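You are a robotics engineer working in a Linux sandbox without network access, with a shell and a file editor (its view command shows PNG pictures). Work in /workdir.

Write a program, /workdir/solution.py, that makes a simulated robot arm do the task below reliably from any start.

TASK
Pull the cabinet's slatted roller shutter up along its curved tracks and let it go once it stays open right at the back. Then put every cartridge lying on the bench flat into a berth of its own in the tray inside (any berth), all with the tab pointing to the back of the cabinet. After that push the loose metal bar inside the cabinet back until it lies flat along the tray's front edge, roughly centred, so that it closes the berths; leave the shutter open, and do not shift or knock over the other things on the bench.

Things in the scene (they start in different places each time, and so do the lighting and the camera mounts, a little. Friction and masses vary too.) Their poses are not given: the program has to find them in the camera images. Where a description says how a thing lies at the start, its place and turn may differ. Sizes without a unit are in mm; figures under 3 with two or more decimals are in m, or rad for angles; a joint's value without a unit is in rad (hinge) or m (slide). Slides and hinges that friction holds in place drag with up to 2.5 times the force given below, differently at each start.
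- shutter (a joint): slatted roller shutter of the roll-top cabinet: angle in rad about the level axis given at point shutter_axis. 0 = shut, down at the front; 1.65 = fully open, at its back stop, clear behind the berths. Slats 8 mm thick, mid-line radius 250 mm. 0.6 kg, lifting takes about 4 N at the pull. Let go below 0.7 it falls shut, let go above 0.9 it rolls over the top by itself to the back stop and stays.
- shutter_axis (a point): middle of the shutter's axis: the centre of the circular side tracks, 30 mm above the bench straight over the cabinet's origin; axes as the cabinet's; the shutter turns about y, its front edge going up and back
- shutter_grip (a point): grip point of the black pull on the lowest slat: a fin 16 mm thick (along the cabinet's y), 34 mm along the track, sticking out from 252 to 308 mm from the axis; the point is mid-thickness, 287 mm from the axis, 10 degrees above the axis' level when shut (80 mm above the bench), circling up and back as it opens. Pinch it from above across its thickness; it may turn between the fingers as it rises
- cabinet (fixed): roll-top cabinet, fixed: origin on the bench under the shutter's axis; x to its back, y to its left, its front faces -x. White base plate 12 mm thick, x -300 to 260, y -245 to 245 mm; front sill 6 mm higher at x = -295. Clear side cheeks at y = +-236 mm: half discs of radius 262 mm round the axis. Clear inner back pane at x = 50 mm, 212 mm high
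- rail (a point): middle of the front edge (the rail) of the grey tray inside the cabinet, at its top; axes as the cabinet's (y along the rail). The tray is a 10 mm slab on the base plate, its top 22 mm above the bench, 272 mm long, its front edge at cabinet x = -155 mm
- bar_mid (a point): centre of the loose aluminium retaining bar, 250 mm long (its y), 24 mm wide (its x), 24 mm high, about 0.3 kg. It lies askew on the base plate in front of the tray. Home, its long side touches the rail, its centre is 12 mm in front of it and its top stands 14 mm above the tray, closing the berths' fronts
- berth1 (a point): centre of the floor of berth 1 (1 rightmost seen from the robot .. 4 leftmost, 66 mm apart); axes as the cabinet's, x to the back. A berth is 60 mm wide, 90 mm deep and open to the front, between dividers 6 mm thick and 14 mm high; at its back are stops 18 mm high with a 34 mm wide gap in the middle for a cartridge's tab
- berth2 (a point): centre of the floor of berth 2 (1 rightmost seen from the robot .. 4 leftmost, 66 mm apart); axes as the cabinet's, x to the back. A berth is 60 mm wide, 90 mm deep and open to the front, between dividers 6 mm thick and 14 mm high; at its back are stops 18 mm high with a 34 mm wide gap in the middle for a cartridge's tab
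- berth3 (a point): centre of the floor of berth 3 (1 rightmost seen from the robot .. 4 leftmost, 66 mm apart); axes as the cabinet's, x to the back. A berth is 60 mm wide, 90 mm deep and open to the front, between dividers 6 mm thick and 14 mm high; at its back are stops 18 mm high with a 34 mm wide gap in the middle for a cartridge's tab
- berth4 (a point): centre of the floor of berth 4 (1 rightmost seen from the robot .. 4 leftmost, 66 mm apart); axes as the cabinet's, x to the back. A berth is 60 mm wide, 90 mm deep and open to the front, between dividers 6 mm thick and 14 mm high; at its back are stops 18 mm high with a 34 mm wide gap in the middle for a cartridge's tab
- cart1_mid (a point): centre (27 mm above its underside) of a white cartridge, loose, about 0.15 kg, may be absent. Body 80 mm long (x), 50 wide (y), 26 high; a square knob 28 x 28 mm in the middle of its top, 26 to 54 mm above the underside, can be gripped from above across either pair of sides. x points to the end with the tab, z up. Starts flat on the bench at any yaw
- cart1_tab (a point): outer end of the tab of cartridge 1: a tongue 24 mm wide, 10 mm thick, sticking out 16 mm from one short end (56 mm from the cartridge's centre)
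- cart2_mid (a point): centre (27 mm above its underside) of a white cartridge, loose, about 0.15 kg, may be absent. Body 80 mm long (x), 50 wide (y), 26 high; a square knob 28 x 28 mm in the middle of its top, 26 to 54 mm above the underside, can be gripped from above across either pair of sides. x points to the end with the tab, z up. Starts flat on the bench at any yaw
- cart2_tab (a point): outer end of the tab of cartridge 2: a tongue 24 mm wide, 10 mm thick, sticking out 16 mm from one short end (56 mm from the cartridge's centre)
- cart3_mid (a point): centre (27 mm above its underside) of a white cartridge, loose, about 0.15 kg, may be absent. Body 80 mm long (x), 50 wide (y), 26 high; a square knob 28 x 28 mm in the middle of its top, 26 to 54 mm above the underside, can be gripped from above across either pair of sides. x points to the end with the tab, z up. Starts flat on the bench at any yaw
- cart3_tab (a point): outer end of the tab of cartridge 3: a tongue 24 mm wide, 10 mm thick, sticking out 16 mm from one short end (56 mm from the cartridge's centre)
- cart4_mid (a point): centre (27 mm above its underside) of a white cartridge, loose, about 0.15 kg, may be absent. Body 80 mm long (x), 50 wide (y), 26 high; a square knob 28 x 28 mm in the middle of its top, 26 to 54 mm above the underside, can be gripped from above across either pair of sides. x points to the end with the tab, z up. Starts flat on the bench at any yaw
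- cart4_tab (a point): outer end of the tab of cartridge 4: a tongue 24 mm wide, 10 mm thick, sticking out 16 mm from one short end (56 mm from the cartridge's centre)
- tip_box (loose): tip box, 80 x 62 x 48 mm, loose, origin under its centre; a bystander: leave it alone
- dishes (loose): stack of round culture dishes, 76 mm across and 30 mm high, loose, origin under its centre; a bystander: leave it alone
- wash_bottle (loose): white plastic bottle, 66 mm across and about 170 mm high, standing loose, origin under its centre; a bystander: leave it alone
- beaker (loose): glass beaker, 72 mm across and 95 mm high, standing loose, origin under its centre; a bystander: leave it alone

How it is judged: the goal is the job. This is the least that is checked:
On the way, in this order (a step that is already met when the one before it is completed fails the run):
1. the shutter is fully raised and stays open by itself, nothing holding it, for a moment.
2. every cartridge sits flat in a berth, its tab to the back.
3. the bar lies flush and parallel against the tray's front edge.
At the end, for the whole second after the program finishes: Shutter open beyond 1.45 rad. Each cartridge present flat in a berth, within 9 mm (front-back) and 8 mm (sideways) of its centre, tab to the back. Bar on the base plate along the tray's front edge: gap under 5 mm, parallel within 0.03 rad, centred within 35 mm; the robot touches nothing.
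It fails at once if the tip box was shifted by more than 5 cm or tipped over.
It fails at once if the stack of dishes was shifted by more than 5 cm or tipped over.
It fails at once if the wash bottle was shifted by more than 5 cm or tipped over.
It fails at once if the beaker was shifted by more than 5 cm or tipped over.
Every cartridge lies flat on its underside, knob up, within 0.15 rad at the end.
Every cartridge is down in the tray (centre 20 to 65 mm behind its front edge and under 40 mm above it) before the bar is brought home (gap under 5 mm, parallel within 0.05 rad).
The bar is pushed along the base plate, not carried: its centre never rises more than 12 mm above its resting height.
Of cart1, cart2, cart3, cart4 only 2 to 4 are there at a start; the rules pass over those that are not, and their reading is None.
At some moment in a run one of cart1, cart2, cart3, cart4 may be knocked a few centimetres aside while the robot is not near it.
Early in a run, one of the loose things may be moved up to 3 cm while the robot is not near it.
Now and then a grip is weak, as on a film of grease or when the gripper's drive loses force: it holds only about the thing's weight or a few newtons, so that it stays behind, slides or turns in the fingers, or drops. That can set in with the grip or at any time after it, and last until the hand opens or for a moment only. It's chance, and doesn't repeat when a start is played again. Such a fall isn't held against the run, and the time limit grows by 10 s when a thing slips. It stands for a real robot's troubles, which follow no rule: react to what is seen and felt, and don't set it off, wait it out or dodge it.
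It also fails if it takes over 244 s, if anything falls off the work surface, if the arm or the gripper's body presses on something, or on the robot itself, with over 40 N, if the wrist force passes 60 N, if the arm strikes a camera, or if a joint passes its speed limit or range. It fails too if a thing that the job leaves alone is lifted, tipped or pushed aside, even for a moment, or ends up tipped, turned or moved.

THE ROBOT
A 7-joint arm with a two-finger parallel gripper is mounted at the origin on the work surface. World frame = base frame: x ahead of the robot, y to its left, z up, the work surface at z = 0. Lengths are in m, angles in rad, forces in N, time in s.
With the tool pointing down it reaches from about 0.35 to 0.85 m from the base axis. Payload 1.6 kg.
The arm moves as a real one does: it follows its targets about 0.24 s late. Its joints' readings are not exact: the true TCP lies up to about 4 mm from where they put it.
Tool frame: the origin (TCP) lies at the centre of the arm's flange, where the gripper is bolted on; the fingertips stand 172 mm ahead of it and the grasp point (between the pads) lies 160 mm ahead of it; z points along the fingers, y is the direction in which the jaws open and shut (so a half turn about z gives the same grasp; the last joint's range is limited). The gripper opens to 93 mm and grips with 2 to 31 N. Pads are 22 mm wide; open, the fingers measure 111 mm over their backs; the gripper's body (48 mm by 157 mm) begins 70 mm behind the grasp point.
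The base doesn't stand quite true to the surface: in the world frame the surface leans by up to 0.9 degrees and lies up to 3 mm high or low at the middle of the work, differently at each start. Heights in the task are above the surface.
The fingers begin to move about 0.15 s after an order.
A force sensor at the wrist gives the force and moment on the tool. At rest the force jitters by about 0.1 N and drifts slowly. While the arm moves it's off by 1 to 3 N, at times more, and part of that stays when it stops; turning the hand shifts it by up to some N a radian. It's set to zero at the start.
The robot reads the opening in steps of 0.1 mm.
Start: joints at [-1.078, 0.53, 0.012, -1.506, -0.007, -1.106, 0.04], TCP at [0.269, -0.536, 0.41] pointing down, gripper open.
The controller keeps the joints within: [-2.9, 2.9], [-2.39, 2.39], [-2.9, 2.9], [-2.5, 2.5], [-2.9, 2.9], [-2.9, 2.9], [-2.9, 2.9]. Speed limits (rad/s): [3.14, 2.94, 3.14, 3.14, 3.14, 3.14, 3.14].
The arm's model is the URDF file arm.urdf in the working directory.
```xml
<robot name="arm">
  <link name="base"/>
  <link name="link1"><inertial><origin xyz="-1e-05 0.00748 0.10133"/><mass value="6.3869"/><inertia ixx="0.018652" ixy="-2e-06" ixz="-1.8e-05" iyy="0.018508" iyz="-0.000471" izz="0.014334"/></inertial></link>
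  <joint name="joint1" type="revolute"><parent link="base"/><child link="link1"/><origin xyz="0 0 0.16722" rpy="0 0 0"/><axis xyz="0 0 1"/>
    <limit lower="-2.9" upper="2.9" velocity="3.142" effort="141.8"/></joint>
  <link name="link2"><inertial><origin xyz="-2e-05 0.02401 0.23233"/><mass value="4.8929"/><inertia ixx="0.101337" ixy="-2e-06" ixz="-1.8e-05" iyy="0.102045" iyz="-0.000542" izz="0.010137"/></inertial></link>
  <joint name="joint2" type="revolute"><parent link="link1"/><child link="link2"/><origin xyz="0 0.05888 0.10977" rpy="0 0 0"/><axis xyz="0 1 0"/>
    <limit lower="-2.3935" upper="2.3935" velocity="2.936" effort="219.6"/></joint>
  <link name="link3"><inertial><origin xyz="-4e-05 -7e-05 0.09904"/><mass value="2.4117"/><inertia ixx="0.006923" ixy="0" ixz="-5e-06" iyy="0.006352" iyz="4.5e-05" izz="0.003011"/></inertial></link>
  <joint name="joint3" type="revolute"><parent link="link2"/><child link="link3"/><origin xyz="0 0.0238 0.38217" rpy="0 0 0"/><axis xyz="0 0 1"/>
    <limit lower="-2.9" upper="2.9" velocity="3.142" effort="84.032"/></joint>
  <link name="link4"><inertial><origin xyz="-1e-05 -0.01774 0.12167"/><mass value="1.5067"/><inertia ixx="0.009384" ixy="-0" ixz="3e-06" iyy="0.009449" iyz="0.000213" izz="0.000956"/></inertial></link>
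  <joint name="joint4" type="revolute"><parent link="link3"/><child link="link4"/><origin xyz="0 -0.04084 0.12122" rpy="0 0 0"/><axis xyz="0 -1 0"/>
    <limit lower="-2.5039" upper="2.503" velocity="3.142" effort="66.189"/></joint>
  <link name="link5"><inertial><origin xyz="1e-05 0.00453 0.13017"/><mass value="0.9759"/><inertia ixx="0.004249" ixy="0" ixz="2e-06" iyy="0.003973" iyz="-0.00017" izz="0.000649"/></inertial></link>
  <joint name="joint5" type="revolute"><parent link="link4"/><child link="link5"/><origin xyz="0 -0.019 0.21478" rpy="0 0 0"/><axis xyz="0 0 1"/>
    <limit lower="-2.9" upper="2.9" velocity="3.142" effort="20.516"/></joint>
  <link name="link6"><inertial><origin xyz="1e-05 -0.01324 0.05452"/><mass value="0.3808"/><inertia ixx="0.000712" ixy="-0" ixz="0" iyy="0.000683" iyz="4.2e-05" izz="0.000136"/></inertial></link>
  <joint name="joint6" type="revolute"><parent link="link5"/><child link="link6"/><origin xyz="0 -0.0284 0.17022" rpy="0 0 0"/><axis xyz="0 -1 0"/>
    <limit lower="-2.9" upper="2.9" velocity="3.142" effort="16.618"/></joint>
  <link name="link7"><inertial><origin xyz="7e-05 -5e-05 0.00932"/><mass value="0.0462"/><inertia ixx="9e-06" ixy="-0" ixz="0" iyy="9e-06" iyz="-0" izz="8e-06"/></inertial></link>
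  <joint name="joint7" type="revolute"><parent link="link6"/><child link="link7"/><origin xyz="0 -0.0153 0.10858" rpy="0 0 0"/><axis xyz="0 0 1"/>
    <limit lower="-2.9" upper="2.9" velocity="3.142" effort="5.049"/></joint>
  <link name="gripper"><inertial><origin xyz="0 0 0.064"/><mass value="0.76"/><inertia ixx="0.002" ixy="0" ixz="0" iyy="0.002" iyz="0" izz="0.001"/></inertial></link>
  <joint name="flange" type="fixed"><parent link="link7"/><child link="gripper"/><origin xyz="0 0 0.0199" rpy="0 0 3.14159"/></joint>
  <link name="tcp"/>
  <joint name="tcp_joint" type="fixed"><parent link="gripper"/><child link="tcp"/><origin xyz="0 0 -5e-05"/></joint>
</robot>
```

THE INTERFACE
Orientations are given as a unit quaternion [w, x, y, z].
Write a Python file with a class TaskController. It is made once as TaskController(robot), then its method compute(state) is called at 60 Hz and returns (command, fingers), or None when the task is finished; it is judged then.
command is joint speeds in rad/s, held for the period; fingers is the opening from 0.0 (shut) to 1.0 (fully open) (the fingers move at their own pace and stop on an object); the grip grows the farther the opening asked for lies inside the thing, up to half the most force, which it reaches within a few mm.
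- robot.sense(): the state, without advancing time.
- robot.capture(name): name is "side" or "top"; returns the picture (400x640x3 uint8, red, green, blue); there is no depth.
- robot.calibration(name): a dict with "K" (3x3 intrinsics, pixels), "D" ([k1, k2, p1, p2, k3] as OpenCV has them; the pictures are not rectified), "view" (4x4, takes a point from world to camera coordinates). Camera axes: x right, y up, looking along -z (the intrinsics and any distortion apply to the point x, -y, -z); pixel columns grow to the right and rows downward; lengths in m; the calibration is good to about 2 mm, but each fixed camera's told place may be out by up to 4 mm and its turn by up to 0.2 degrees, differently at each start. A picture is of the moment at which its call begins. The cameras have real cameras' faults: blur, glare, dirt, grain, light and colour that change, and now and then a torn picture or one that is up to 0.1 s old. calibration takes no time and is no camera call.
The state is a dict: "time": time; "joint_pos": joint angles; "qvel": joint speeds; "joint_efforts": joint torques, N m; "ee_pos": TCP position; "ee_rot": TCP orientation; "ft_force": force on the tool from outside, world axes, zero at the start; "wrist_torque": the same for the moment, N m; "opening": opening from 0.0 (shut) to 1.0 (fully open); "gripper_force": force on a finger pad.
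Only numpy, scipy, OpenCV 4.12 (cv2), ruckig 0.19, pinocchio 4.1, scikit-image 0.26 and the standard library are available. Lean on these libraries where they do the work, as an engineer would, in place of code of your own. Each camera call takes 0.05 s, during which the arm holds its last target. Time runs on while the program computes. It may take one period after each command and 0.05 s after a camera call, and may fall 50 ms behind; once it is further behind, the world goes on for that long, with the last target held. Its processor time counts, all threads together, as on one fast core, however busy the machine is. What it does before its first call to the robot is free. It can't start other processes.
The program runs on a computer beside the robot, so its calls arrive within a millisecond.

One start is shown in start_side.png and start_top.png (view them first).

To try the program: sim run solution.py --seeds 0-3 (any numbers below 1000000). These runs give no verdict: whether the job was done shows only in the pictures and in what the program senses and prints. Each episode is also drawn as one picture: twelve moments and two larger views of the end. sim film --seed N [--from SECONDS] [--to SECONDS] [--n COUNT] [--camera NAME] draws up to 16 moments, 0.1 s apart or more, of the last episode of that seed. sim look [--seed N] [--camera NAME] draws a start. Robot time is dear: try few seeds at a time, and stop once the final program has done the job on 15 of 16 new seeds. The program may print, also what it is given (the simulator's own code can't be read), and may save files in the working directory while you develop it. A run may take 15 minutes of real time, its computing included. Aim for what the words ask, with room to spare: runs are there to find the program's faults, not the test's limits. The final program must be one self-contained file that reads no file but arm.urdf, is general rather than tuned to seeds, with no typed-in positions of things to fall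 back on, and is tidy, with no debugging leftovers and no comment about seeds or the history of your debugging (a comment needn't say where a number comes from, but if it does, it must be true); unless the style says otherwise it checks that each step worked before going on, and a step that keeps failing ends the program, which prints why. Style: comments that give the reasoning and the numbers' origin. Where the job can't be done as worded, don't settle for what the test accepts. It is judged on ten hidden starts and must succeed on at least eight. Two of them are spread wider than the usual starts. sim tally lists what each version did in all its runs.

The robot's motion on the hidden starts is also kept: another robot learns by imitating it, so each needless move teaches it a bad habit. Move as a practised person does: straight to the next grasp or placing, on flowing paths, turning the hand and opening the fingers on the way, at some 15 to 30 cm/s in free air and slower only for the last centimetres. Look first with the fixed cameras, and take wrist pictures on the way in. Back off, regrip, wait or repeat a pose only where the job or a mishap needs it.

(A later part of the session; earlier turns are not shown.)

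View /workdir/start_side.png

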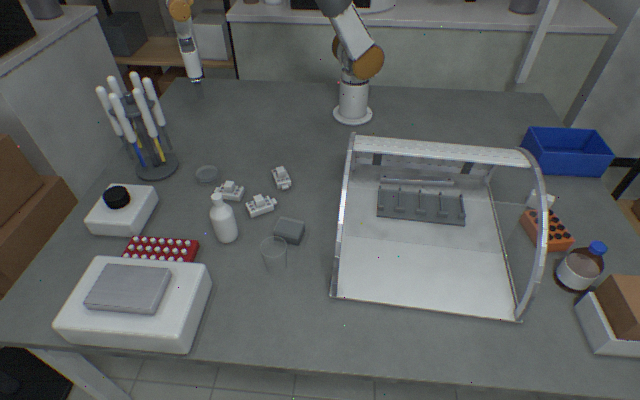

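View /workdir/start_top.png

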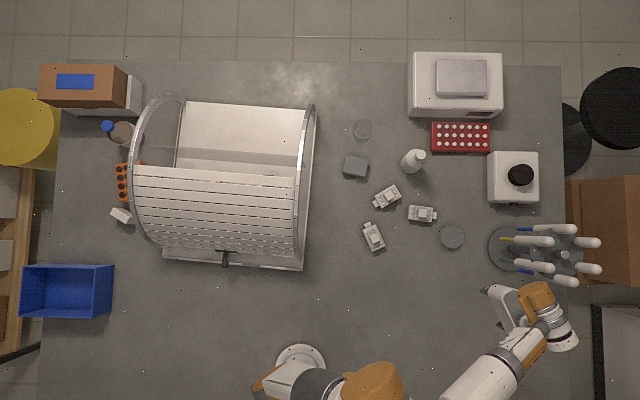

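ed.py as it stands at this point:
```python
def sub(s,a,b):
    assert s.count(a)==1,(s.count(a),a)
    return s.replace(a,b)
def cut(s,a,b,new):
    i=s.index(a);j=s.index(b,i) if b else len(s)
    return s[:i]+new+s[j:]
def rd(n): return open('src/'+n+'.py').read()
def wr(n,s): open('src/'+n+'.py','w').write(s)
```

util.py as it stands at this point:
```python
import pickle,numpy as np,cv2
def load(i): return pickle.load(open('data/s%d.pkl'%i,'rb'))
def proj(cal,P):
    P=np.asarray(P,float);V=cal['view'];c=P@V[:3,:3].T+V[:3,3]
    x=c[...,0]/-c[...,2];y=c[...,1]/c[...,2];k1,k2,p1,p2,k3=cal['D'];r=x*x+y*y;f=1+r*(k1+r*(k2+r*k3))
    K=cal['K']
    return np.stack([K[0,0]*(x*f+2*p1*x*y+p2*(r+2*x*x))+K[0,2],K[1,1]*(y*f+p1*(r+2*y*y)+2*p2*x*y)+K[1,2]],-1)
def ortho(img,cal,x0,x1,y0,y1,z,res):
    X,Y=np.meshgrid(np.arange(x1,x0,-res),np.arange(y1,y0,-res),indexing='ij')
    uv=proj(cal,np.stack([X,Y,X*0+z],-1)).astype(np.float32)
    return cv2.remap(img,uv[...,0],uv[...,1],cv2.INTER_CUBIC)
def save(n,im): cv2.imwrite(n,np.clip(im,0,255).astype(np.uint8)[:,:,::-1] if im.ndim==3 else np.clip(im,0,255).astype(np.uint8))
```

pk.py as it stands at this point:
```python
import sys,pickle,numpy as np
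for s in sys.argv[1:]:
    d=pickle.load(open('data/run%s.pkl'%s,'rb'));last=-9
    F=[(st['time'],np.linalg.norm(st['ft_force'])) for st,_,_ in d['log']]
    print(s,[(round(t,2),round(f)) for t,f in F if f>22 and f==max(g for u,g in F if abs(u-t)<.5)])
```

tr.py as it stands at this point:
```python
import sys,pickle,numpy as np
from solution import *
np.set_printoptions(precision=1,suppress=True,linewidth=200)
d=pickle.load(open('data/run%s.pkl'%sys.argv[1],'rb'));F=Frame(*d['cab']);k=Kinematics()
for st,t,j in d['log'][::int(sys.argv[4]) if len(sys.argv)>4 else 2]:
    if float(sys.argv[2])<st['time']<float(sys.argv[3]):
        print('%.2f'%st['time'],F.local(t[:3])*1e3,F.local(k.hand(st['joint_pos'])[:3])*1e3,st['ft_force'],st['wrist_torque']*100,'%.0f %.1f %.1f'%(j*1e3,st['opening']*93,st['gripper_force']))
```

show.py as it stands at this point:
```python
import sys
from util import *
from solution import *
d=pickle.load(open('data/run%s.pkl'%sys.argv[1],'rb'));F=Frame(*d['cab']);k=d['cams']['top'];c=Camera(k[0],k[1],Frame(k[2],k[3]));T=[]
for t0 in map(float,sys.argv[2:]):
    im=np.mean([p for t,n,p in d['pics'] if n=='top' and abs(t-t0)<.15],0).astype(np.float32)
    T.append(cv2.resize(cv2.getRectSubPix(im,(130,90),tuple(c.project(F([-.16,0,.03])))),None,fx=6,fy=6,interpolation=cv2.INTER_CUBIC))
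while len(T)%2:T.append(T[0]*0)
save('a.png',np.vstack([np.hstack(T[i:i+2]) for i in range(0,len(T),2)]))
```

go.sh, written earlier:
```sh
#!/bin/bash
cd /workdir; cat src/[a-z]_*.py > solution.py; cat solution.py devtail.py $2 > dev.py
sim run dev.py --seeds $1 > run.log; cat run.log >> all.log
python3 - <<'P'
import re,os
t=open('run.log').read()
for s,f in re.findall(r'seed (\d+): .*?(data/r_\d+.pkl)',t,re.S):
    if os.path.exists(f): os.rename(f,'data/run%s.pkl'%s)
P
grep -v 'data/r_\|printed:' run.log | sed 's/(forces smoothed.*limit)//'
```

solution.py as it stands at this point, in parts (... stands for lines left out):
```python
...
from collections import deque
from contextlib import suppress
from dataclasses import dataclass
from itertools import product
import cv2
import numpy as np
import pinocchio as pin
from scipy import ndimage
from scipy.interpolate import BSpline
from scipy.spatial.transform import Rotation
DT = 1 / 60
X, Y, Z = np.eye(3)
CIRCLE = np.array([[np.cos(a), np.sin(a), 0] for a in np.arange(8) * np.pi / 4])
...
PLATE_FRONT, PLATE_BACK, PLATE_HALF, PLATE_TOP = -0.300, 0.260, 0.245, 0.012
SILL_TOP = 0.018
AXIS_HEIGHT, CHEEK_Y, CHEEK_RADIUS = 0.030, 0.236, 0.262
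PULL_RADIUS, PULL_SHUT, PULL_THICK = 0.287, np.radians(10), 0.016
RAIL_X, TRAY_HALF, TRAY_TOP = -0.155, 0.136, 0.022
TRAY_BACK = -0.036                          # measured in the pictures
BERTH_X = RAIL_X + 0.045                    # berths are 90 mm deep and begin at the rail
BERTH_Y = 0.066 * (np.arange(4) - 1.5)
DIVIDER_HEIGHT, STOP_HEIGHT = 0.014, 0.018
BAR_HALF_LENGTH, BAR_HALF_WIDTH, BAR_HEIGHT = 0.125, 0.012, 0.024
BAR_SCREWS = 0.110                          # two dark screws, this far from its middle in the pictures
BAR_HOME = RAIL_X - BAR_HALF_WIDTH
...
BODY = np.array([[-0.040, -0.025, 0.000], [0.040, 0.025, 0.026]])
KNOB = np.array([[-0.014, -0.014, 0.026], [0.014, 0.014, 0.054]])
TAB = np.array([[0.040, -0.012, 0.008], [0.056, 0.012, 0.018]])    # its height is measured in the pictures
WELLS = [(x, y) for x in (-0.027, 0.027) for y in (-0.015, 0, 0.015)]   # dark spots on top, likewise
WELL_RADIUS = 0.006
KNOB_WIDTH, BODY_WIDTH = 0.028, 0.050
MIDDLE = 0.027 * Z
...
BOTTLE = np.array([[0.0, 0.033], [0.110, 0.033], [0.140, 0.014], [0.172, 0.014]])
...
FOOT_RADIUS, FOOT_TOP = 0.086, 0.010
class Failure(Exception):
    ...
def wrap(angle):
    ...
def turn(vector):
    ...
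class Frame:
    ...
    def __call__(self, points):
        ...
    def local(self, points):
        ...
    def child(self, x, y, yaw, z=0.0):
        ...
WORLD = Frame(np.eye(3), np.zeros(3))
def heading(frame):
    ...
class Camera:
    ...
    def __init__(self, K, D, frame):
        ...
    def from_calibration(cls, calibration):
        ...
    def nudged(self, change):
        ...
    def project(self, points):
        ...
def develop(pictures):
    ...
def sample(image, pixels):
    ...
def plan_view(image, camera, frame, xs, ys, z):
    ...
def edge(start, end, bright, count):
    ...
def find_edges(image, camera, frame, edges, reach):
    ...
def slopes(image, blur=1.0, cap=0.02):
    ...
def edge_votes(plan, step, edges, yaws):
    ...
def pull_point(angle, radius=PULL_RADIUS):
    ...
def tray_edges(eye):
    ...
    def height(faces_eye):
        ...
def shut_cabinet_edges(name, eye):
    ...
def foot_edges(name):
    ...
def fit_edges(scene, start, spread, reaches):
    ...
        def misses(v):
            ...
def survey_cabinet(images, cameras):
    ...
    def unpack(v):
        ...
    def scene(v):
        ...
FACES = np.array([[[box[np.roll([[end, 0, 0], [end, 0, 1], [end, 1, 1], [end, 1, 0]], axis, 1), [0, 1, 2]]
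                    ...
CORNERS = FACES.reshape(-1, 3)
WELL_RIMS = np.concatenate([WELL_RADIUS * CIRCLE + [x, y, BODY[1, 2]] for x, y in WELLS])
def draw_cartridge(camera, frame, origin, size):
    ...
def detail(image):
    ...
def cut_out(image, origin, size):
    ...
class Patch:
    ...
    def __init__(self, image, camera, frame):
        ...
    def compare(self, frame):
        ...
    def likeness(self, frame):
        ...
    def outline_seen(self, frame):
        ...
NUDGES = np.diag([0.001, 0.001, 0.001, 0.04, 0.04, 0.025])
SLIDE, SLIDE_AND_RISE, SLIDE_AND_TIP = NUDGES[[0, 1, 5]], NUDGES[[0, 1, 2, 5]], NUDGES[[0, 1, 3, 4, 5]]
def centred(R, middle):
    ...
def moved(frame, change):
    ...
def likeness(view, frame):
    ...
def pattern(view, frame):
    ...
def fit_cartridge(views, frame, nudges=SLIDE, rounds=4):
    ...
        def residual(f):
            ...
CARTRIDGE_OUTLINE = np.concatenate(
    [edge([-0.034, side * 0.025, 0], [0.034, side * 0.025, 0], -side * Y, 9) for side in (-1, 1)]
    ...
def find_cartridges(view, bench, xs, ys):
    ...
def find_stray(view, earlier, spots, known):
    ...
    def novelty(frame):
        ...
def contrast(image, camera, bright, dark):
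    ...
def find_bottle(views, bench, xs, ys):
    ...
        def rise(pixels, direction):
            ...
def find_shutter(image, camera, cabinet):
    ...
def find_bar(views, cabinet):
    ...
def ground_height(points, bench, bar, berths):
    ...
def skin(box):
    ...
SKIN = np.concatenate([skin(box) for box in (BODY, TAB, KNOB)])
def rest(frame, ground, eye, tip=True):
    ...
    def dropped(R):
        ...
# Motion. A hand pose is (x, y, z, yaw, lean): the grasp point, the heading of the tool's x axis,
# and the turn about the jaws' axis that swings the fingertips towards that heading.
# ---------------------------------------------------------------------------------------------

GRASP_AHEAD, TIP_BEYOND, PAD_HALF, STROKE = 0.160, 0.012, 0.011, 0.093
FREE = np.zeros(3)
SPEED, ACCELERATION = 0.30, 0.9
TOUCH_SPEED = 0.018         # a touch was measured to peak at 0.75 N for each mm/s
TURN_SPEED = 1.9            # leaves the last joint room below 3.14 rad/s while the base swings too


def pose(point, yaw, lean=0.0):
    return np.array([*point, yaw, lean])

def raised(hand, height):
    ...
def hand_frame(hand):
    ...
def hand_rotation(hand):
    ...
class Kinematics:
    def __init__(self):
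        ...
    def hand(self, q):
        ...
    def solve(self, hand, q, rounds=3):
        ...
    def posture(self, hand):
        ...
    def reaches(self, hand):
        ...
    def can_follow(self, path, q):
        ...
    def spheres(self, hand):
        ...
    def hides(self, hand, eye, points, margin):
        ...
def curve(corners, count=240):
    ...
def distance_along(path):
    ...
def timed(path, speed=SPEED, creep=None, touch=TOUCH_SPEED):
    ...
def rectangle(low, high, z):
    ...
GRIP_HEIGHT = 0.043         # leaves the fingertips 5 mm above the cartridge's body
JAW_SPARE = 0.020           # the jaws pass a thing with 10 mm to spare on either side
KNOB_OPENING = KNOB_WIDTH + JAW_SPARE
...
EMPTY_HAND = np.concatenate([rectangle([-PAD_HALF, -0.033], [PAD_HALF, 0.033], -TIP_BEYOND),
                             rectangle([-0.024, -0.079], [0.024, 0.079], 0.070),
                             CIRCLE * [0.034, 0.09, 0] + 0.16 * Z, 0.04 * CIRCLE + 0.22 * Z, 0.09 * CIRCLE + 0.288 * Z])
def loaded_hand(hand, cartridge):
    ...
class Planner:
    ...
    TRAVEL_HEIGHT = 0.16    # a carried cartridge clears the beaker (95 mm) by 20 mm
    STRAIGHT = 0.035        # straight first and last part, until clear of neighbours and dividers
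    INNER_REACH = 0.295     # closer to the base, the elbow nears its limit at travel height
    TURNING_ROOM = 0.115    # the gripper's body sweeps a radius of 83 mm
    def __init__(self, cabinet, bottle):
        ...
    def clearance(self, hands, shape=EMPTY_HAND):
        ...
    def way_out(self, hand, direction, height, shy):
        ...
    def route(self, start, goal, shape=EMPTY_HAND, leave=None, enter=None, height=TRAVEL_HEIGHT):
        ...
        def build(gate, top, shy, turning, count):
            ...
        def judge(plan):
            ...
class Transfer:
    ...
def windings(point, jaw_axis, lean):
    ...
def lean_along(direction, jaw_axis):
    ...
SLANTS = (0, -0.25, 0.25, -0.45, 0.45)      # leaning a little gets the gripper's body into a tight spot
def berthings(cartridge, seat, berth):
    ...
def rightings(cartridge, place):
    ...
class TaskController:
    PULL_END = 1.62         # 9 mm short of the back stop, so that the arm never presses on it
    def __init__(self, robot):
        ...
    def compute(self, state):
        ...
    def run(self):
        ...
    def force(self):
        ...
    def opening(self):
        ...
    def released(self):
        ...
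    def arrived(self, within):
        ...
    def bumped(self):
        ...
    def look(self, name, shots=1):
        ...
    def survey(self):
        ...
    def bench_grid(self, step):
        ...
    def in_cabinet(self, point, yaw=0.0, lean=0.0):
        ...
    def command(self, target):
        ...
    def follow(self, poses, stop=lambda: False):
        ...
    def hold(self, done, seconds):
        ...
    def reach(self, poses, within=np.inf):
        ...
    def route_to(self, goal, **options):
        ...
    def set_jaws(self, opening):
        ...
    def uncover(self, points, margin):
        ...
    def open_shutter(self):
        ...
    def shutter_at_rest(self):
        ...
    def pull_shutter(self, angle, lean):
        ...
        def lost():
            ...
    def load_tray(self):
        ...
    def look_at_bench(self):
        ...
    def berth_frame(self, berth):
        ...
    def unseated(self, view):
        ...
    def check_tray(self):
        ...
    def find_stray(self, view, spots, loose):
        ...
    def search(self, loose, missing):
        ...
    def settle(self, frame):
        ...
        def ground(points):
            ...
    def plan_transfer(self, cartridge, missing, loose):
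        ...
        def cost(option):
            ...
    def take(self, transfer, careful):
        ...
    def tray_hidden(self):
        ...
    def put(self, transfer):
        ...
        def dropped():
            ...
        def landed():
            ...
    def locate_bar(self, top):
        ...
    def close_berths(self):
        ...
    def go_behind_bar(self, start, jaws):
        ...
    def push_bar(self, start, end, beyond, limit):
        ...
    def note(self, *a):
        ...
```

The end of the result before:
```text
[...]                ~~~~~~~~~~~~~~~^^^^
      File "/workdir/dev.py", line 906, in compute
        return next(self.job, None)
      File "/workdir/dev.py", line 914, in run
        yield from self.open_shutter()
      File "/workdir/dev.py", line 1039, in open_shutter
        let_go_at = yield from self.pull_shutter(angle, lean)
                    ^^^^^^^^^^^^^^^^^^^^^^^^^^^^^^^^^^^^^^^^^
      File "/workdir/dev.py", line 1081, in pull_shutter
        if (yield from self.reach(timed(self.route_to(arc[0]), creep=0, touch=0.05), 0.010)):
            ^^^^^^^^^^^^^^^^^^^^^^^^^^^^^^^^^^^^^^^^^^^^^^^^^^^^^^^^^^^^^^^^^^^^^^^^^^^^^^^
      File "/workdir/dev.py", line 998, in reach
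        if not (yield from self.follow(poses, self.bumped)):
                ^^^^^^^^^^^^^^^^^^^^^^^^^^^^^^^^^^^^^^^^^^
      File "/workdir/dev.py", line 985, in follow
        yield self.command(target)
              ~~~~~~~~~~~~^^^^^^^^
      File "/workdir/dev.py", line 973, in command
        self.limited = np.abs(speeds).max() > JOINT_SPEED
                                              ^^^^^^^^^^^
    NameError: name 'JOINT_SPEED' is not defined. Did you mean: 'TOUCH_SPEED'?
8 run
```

```bash
cd /workdir; python3 - <<'E'
from ed import *
s=rd('e_motion')
if 'JOINT_SPEED =' not in s: s=sub(s,"TOUCH_SPEED = 0.018 ","JOINT_SPEED = 2.6           # the slowest joint's limit is 2.94 rad/s\nTOUCH_SPEED = 0.018 ")
wr('e_motion',s)
E
cat > lint.py <<'E'
import dis,builtins,sys,solution,re
def walk(c):
    for i in dis.get_instructions(c):
        if i.opname=='LOAD_GLOBAL' and not hasattr(solution,i.argval) and not hasattr(builtins,i.argval): print('undefined',i.argval);sys.exit(1)
    for k in c.co_consts:
        if hasattr(k,'co_code'):walk(k)
t=open('solution.py').read();walk(compile(t,'s','exec'))
for n in vars(solution):
    if not n.startswith('__') and len(re.findall(r'\b'+n+r'\b',t))<2 and n!='TaskController':print('unused',n)
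E
sed -i 's/^sim run dev.py/python3 lint.py || exit 1\nsim run dev.py/' go.sh; cat src/[a-z]_*.py > solution.py
python3 - <<'E'
from util import *
d=pickle.load(open('data/run5.pkl','rb'));im=[p for t,n,p in d['pics'] if n=='top'][-1]
save('b.png',cv2.resize(im[170:340,130:380],None,fx=5,fy=5,interpolation=cv2.INTER_CUBIC))
E
./go.sh 10-15 | grep -v 'drawn\| berth [0-3] -\?[0-9]\| loose\| plan'
```

View /workdir/b.png

```text
seed 10: ran (34.91 s, 0.51 s of it while the program computed)
  peaks : {'wrist_N': 27.81, 'joint_speed': 0.6}
    0.0 survey [ 0.62  0.24 -0.  ] -0.06 3 [2.93 0.11]
    14.2 put [0.62 0.16 2.45] [ 0.41 -0.89  3.47]
    21.5 put [ 0.84 -0.18  3.35] [ 1.31 -1.48  4.76]
    29.1 put [ 1.03 -0.22  4.61] [ 0.96 -0.87  1.46]
    29.1 bar [-211.   -14.5   72. ] 0.68
    32.5 push True -1.89 [-6.71  1.97  5.18]
    33.4 bar after [-166.    -5.5    8. ] 0.75 True
    Stopped: the bar is home, but a cartridge or the shutter is not seen in its place.
seed 11: ran (42.67 s, 0.72 s of it while the program computed)
  peaks : {'wrist_N': 31.5, 'joint_speed': 0.71}
    0.0 survey [ 0.6   0.26 -0.  ] -0.07 3 [1.1  1.82]
    15.0 put [0.6  0.19 2.48] [-0.97  0.9   4.44]
    22.5 put [0.43 0.24 2.8 ] [-1.13  0.42  3.6 ]
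    A cartridge slipped from the fingers.
    27.0 drop [ -70.66 -610.72   70.05]
    28.7 settle [ 478.41 -338.09   -1.64] [0. 0. 1.] 0.57 [(array([0., 0., 1.]), 0.57), (array([0., 0., 1.]), 0.58), (array([0., 0., 1.]), 0.58), (array([0., 0., 1.]), 0.57), (array([0., 0., 1.]), 0.57)]
    35.6 put [ 0.56  0.31 -3.27] [-0.11  1.35  2.85]
    35.6 bar [-215.5   15.5  -64. ] 0.56
    The hand met something on its way.
    37.1 bar after [-215.5   17.   -64. ] 0.66 False
    40.2 push True -1.38 [-8.11 -0.07  7.7 ]
    41.1 bar after [-167.5    6.5    0. ] 0.78 True
    Done: 3 cartridges are berthed, the bar is home and the shutter is open.
seed 12: ran (35.24 s, 0.38 s of it while the program computed)
  peaks : {'wrist_N': 20.75, 'joint_speed': 0.68}
    0.0 survey [ 0.69  0.15 -0.  ] -0.05 3 [0.17 0.59]
    13.7 put [1.24 0.24 1.42] [-0.92  0.18  2.59]
    21.3 put [0.98 0.22 0.5 ] [-1.29  0.86  2.84]
    29.4 put [ 0.61  0.01 -0.75] [-1.76  1.35  3.99]
    29.4 bar [-214.  -13.  -80.] 0.73
    32.8 push True -2.11 [-6.21  0.34  4.77]
    33.7 bar after [-169.    -2.5  -16. ] 0.85 True
    Done: 3 cartridges are berthed, the bar is home and the shutter is open.
seed 13: ran (43.53 s, 0.53 s of it while the program computed)
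  peaks : {'wrist_N': 19.03, 'joint_speed': 0.46}
    0.0 survey [0.71 0.24 0.  ] -0.04 4 [-2.77 -1.81]
    14.1 put [0.98 0.22 1.78] [-0.03  0.27  2.92]
    21.9 put [0.97 0.24 1.78] [ 0.19 -0.81  2.01]
    29.5 put [0.72 0.14 0.08] [ 0.59 -1.04  1.91]
    37.7 put [ 0.99 -0.03  0.53] [ 1.21 -0.23  3.26]
    37.7 bar [-215.5   17.   -96. ] 0.89
    41.1 push True -0.02 [-6.01 -0.28  5.46]
    42.0 bar after [-167.5    6.5    0. ] 0.97 True
    Done: 4 cartridges are berthed, the bar is home and the shutter is open.
seed 14: ran (27.56 s, 0.19 s of it while the program computed)
  peaks : {'wrist_N': 22.52, 'joint_speed': 0.26}
    0.0 survey [ 0.7   0.21 -0.  ] 0.06 2 [ 1.99 -1.58]
    14.9 put [0.7  0.13 4.72] [-1.35  1.68  6.92]
    21.8 put [0.74 0.19 2.17] [-1.02  0.91  4.8 ]
    21.8 bar [-211.     0.5   48. ] 0.67
    25.2 push True -2.16 [-6.44  1.24  4.54]
    26.1 bar after [-167.5    2.     0. ] 0.96 True
    Done: 2 cartridges are berthed, the bar is home and the shutter is open.
seed 15: ran (35.6 s, 0.53 s of it while the program computed)
  peaks : {'wrist_N': 24.28, 'joint_speed': 0.67}
    0.0 survey [0.69 0.17 0.  ] -0.07 3 [-3.32 -1.49]
    14.7 put [ 0.54 -0.23  5.31] [-0.73 -0.94  3.37]
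    23.0 put [1.09 0.02 3.98] [-1.38  0.15  6.75]
    29.9 put [1.14 0.17 1.62] [-0.67 -0.76  3.7 ]
    29.9 bar [-209.5  -16.   -32. ] 0.75
    33.2 push True -1.82 [-6.65  2.49  4.85]
    34.1 bar after [-167.5   -7.     0. ] 0.92 True
    Done: 3 cartridges are berthed, the bar is home and the shutter is open.
6 run
```

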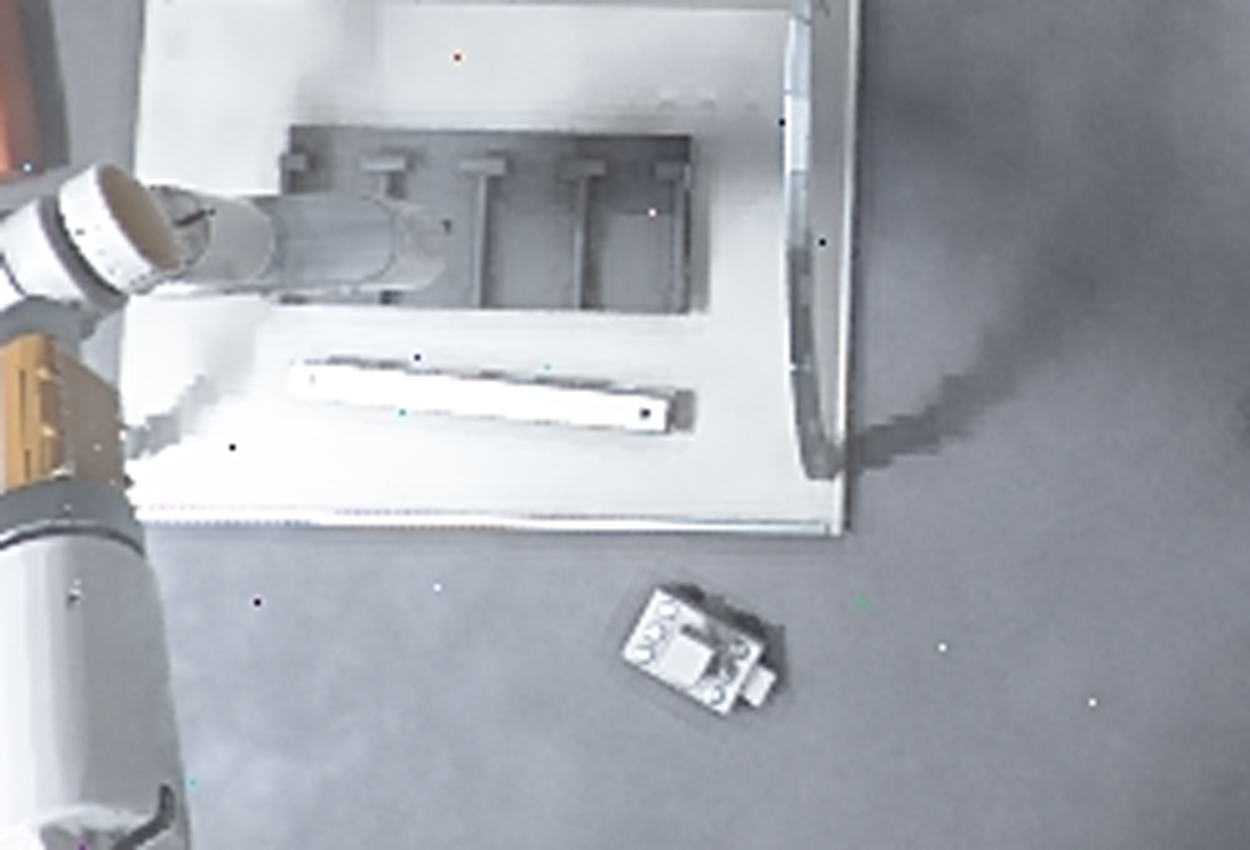

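```bash
cd /workdir; grep -A32 '^seed 10:' run.log | grep 'berth\|plan';grep -A45 '^seed 11:' run.log | grep 'berth\|plan'; python3 pk.py 10 11 12 13 14 15; python3 tr.py 11 35.3 36.6 3; python3 show.py 10 31.2 33.4
```

View /workdir/a.png

```text
    7.0 plan [ 0.4  -0.19  0.04  1.44  0.  ] [ 0.51  0.27  0.06 -0.06  0.  ] 2 3.06
    14.2 plan [ 0.54 -0.13  0.04  0.41  0.  ] [0.51 0.21 0.06 3.08 0.  ] 1 4.14
    17.7 berth 2 5.94 1.69 0.00 0.57 0.41
    21.5 plan [ 0.65 -0.12  0.04  1.83  0.  ] [ 0.5   0.14  0.06 -0.06  0.  ] 0 3.23
    25.2 berth 1 -0.12 -0.02 -0.02 0.37 0.25
    25.2 berth 2 5.92 1.34 0.02 0.56 0.38
    31.0 berth 0 -3.46 -0.67 -0.01 0.47 0.30
    31.0 berth 1 0.56 -0.02 0.01 0.40 0.24
    31.0 berth 2 5.98 1.23 0.03 0.57 0.36
    33.4 berth 0 -3.11 -1.43 0.00 0.41 0.27
    33.4 berth 1 0.84 -0.08 0.00 0.42 0.22
    33.4 berth 2 4.69 0.98 0.01 0.46 0.25
    7.1 plan [ 0.39 -0.29  0.04  0.94  0.  ] [0.49 0.3  0.06 3.07 0.  ] 2 4.16
    15.0 plan [ 0.46 -0.18  0.04  2.36  0.  ] [ 0.48  0.24  0.06 -0.07  0.  ] 1 3.15
    18.6 berth 2 2.29 0.15 0.01 0.58 0.30
    22.5 plan [ 0.48 -0.34  0.04  0.96  0.  ] [0.48 0.17 0.06 3.07 0.  ] 0 4.16
    26.4 berth 1 4.31 3.04 0.02 0.66 0.44
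    26.4 berth 2 2.07 -0.06 -0.01 0.50 0.29
    28.7 plan [ 0.48 -0.34  0.04  0.96  0.  ] [0.48 0.17 0.06 3.07 0.  ] 0 3.41
    41.1 berth 0 1.83 -5.33 -0.00 0.53 0.22
    41.1 berth 1 4.33 2.65 0.03 0.59 0.29
    41.1 berth 2 1.99 -0.55 0.01 0.44 0.23
    Done: 3 cartridges are berthed, the bar is home and the shutter is open.
    6.7 plan [ 0.48 -0.25  0.04 -1.53  0.  ] [ 0.58  0.18  0.06 -0.05  0.  ] 2 2.96
    13.8 plan [ 0.58 -0.24  0.04  2.29  0.  ] [ 0.58  0.12  0.06 -0.05  0.  ] 1 4.70
    17.4 berth 2 -0.19 -0.90 0.01 0.62 0.38
    21.3 plan [ 0.64 -0.37  0.04  0.26  0.  ] [0.58 0.05 0.06 3.09 0.  ] 0 4.11
10 [(4.28, 36), (10.69, 31), (14.21, 27), (21.54, 27), (29.13, 30)]
11 [(35.58, 25)]
12 [(4.01, 31)]
13 [(4.35, 30)]
14 [(4.11, 32), (21.82, 29)]
15 [(4.2, 34), (23.0, 32), (29.88, 23)]
35.31 [-111.   -99.8   61.1] [-110.3  -99.5   67.4] [-0.1 -0.   1.6] [-3.2  2.  -0.7] 0 27.9 13.7
35.36 [-111.   -99.8   60.2] [-110.2  -99.5   66.2] [-0.2 -0.1  1. ] [-4.2  1.1 -1. ] 0 27.9 13.7
35.41 [-111.   -99.8   59.3] [-110.2  -99.5   65.1] [-0.5  0.5  0.7] [-0.3 -0.3 -0.7] 0 27.9 13.7
35.46 [-111.   -99.8   58.4] [-110.3  -99.5   64. ] [-0.1  0.4  1.2] [ 4.6 -0.6 -0.8] 0 27.9 13.7
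35.51 [-111.   -99.8   57.5] [-110.4  -99.5   62.8] [0.1 0.6 1.5] [ 5.6 -1.  -0.8] 0 27.9 13.7
35.56 [-111.   -99.8   61.7] [-110.5  -99.4   61.7] [-0.7  2.2  6.1] [24.9  0.9 -1.2] 48 27.9 16.4
35.81 [-109.8  -95.7   64.9] [-109.5  -98.1   61.7] [-0.6  8.5 10.9] [161.8   9.8  -5. ] 48 43.0 5.3
35.86 [-109.8  -95.7   64.9] [-109.4  -96.9   61.9] [0.3 8.9 8.2] [144.2  -4.8  -0.5] 48 46.2 3.8
35.91 [-109.8  -95.7   64.9] [-109.6  -96.7   62. ] [1.4 2.9 3.5] [ 42.  -25.2   2.6] 48 47.3 1.5
35.96 [-109.8  -95.7   64.9] [-110.6  -97.6   62.1] [-0.2 -0.5  0.3] [-1.7  1.1  0.3] 48 47.8 0.0
36.01 [-109.8  -95.7   64.9] [-110.9  -98.2   62.3] [ 0.  -0.4  0. ] [-0.6 -0.4 -0. ] 48 47.9 0.0
36.06 [-109.8  -95.7   65.2] [-111.   -98.2   62.7] [-0.  -0.2  0. ] [-1.4  1.2 -0.4] 48 48.0 0.0
36.11 [-109.8  -95.7   66.9] [-110.9  -97.7   63.3] [-0.4 -0.5  0.1] [-0.6 -0.   0.1] 48 48.0 0.0
36.16 [-109.8  -95.7   70.8] [-110.6  -97.1   63.8] [-0.2 -0.3 -0.3] [ 0.9 -0.2  0.4] 48 48.0 0.0
36.21 [-109.8  -95.7   77. ] [-110.3  -96.6   64.3] [ 0.  -0.1 -0. ] [ 0.9 -0.5  0.3] 48 48.0 0.0
36.26 [-109.8  -95.7   85.3] [-110.3  -96.4   65.1] [-0.1  0.1 -0.4] [ 0.8 -1.  -0.5] 48 48.0 0.0
36.31 [-109.8  -95.8   95.8] [-110.6  -96.4   66.8] [-0.   0.3 -0.5] [ 0.7 -0.3  0.2] 48 48.0 0.0
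36.36 [-109.8  -95.4  106.1] [-110.8  -96.5   69.9] [ 0.3  0.1 -0.9] [-0.1 -0.3 -0.4] 48 48.0 0.0
36.41 [-109.5  -93.1  115.2] [-110.9  -96.5   74.7] [-0.1  0.  -1.1] [-0.3  0.1  0.3] 48 48.0 0.0
36.46 [-108.8  -88.9  123.4] [-110.7  -96.4   81.6] [ 0.4 -0.4 -0.1] [-0.3  0.2  0.1] 48 48.0 0.0
36.51 [-107.9  -82.4  131. ] [-110.2  -96.    89.8] [-0.4  0.5 -0.5] [-1.5  0.  -0.3] 48 48.0 0.0
36.56 [-106.6  -73.4  138.1] [-109.5  -95.    98.8] [ 0.5 -0.5 -0.4] [-1.4 -0.1  0.2] 48 48.0 0.0
numpy/_core/fromnumeric.py:3860: RuntimeWarning: Mean of empty slice.
  return _methods._mean(a, axis=axis, dtype=dtype,
numpy/_core/_methods.py:144: RuntimeWarning: invalid value encountered in scalar divide
  ret = ret.dtype.type(ret / rcount)
Traceback (most recent call last):
  File "/workdir/show.py", line 7, in <module>
    T.append(cv2.resize(cv2.getRectSubPix(im,(130,90),tuple(c.project(F([-.16,0,.03])))),None,fx=6,fy=6,interpolation=cv2.INTER_CUBIC))
                        ~~~~~~~~~~~~~~~~~^^^^^^^^^^^^^^^^^^^^^^^^^^^^^^^^^^^^^^^^^^^^^^^
cv2.error: OpenCV(4.12.0) :-1: error: (-5:Bad argument) in function 'getRectSubPix'
> Overload resolution failed:
>  - image is not a numpy array, neither a scalar
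>  - Expected Ptr<cv::UMat> for argument 'image'
```

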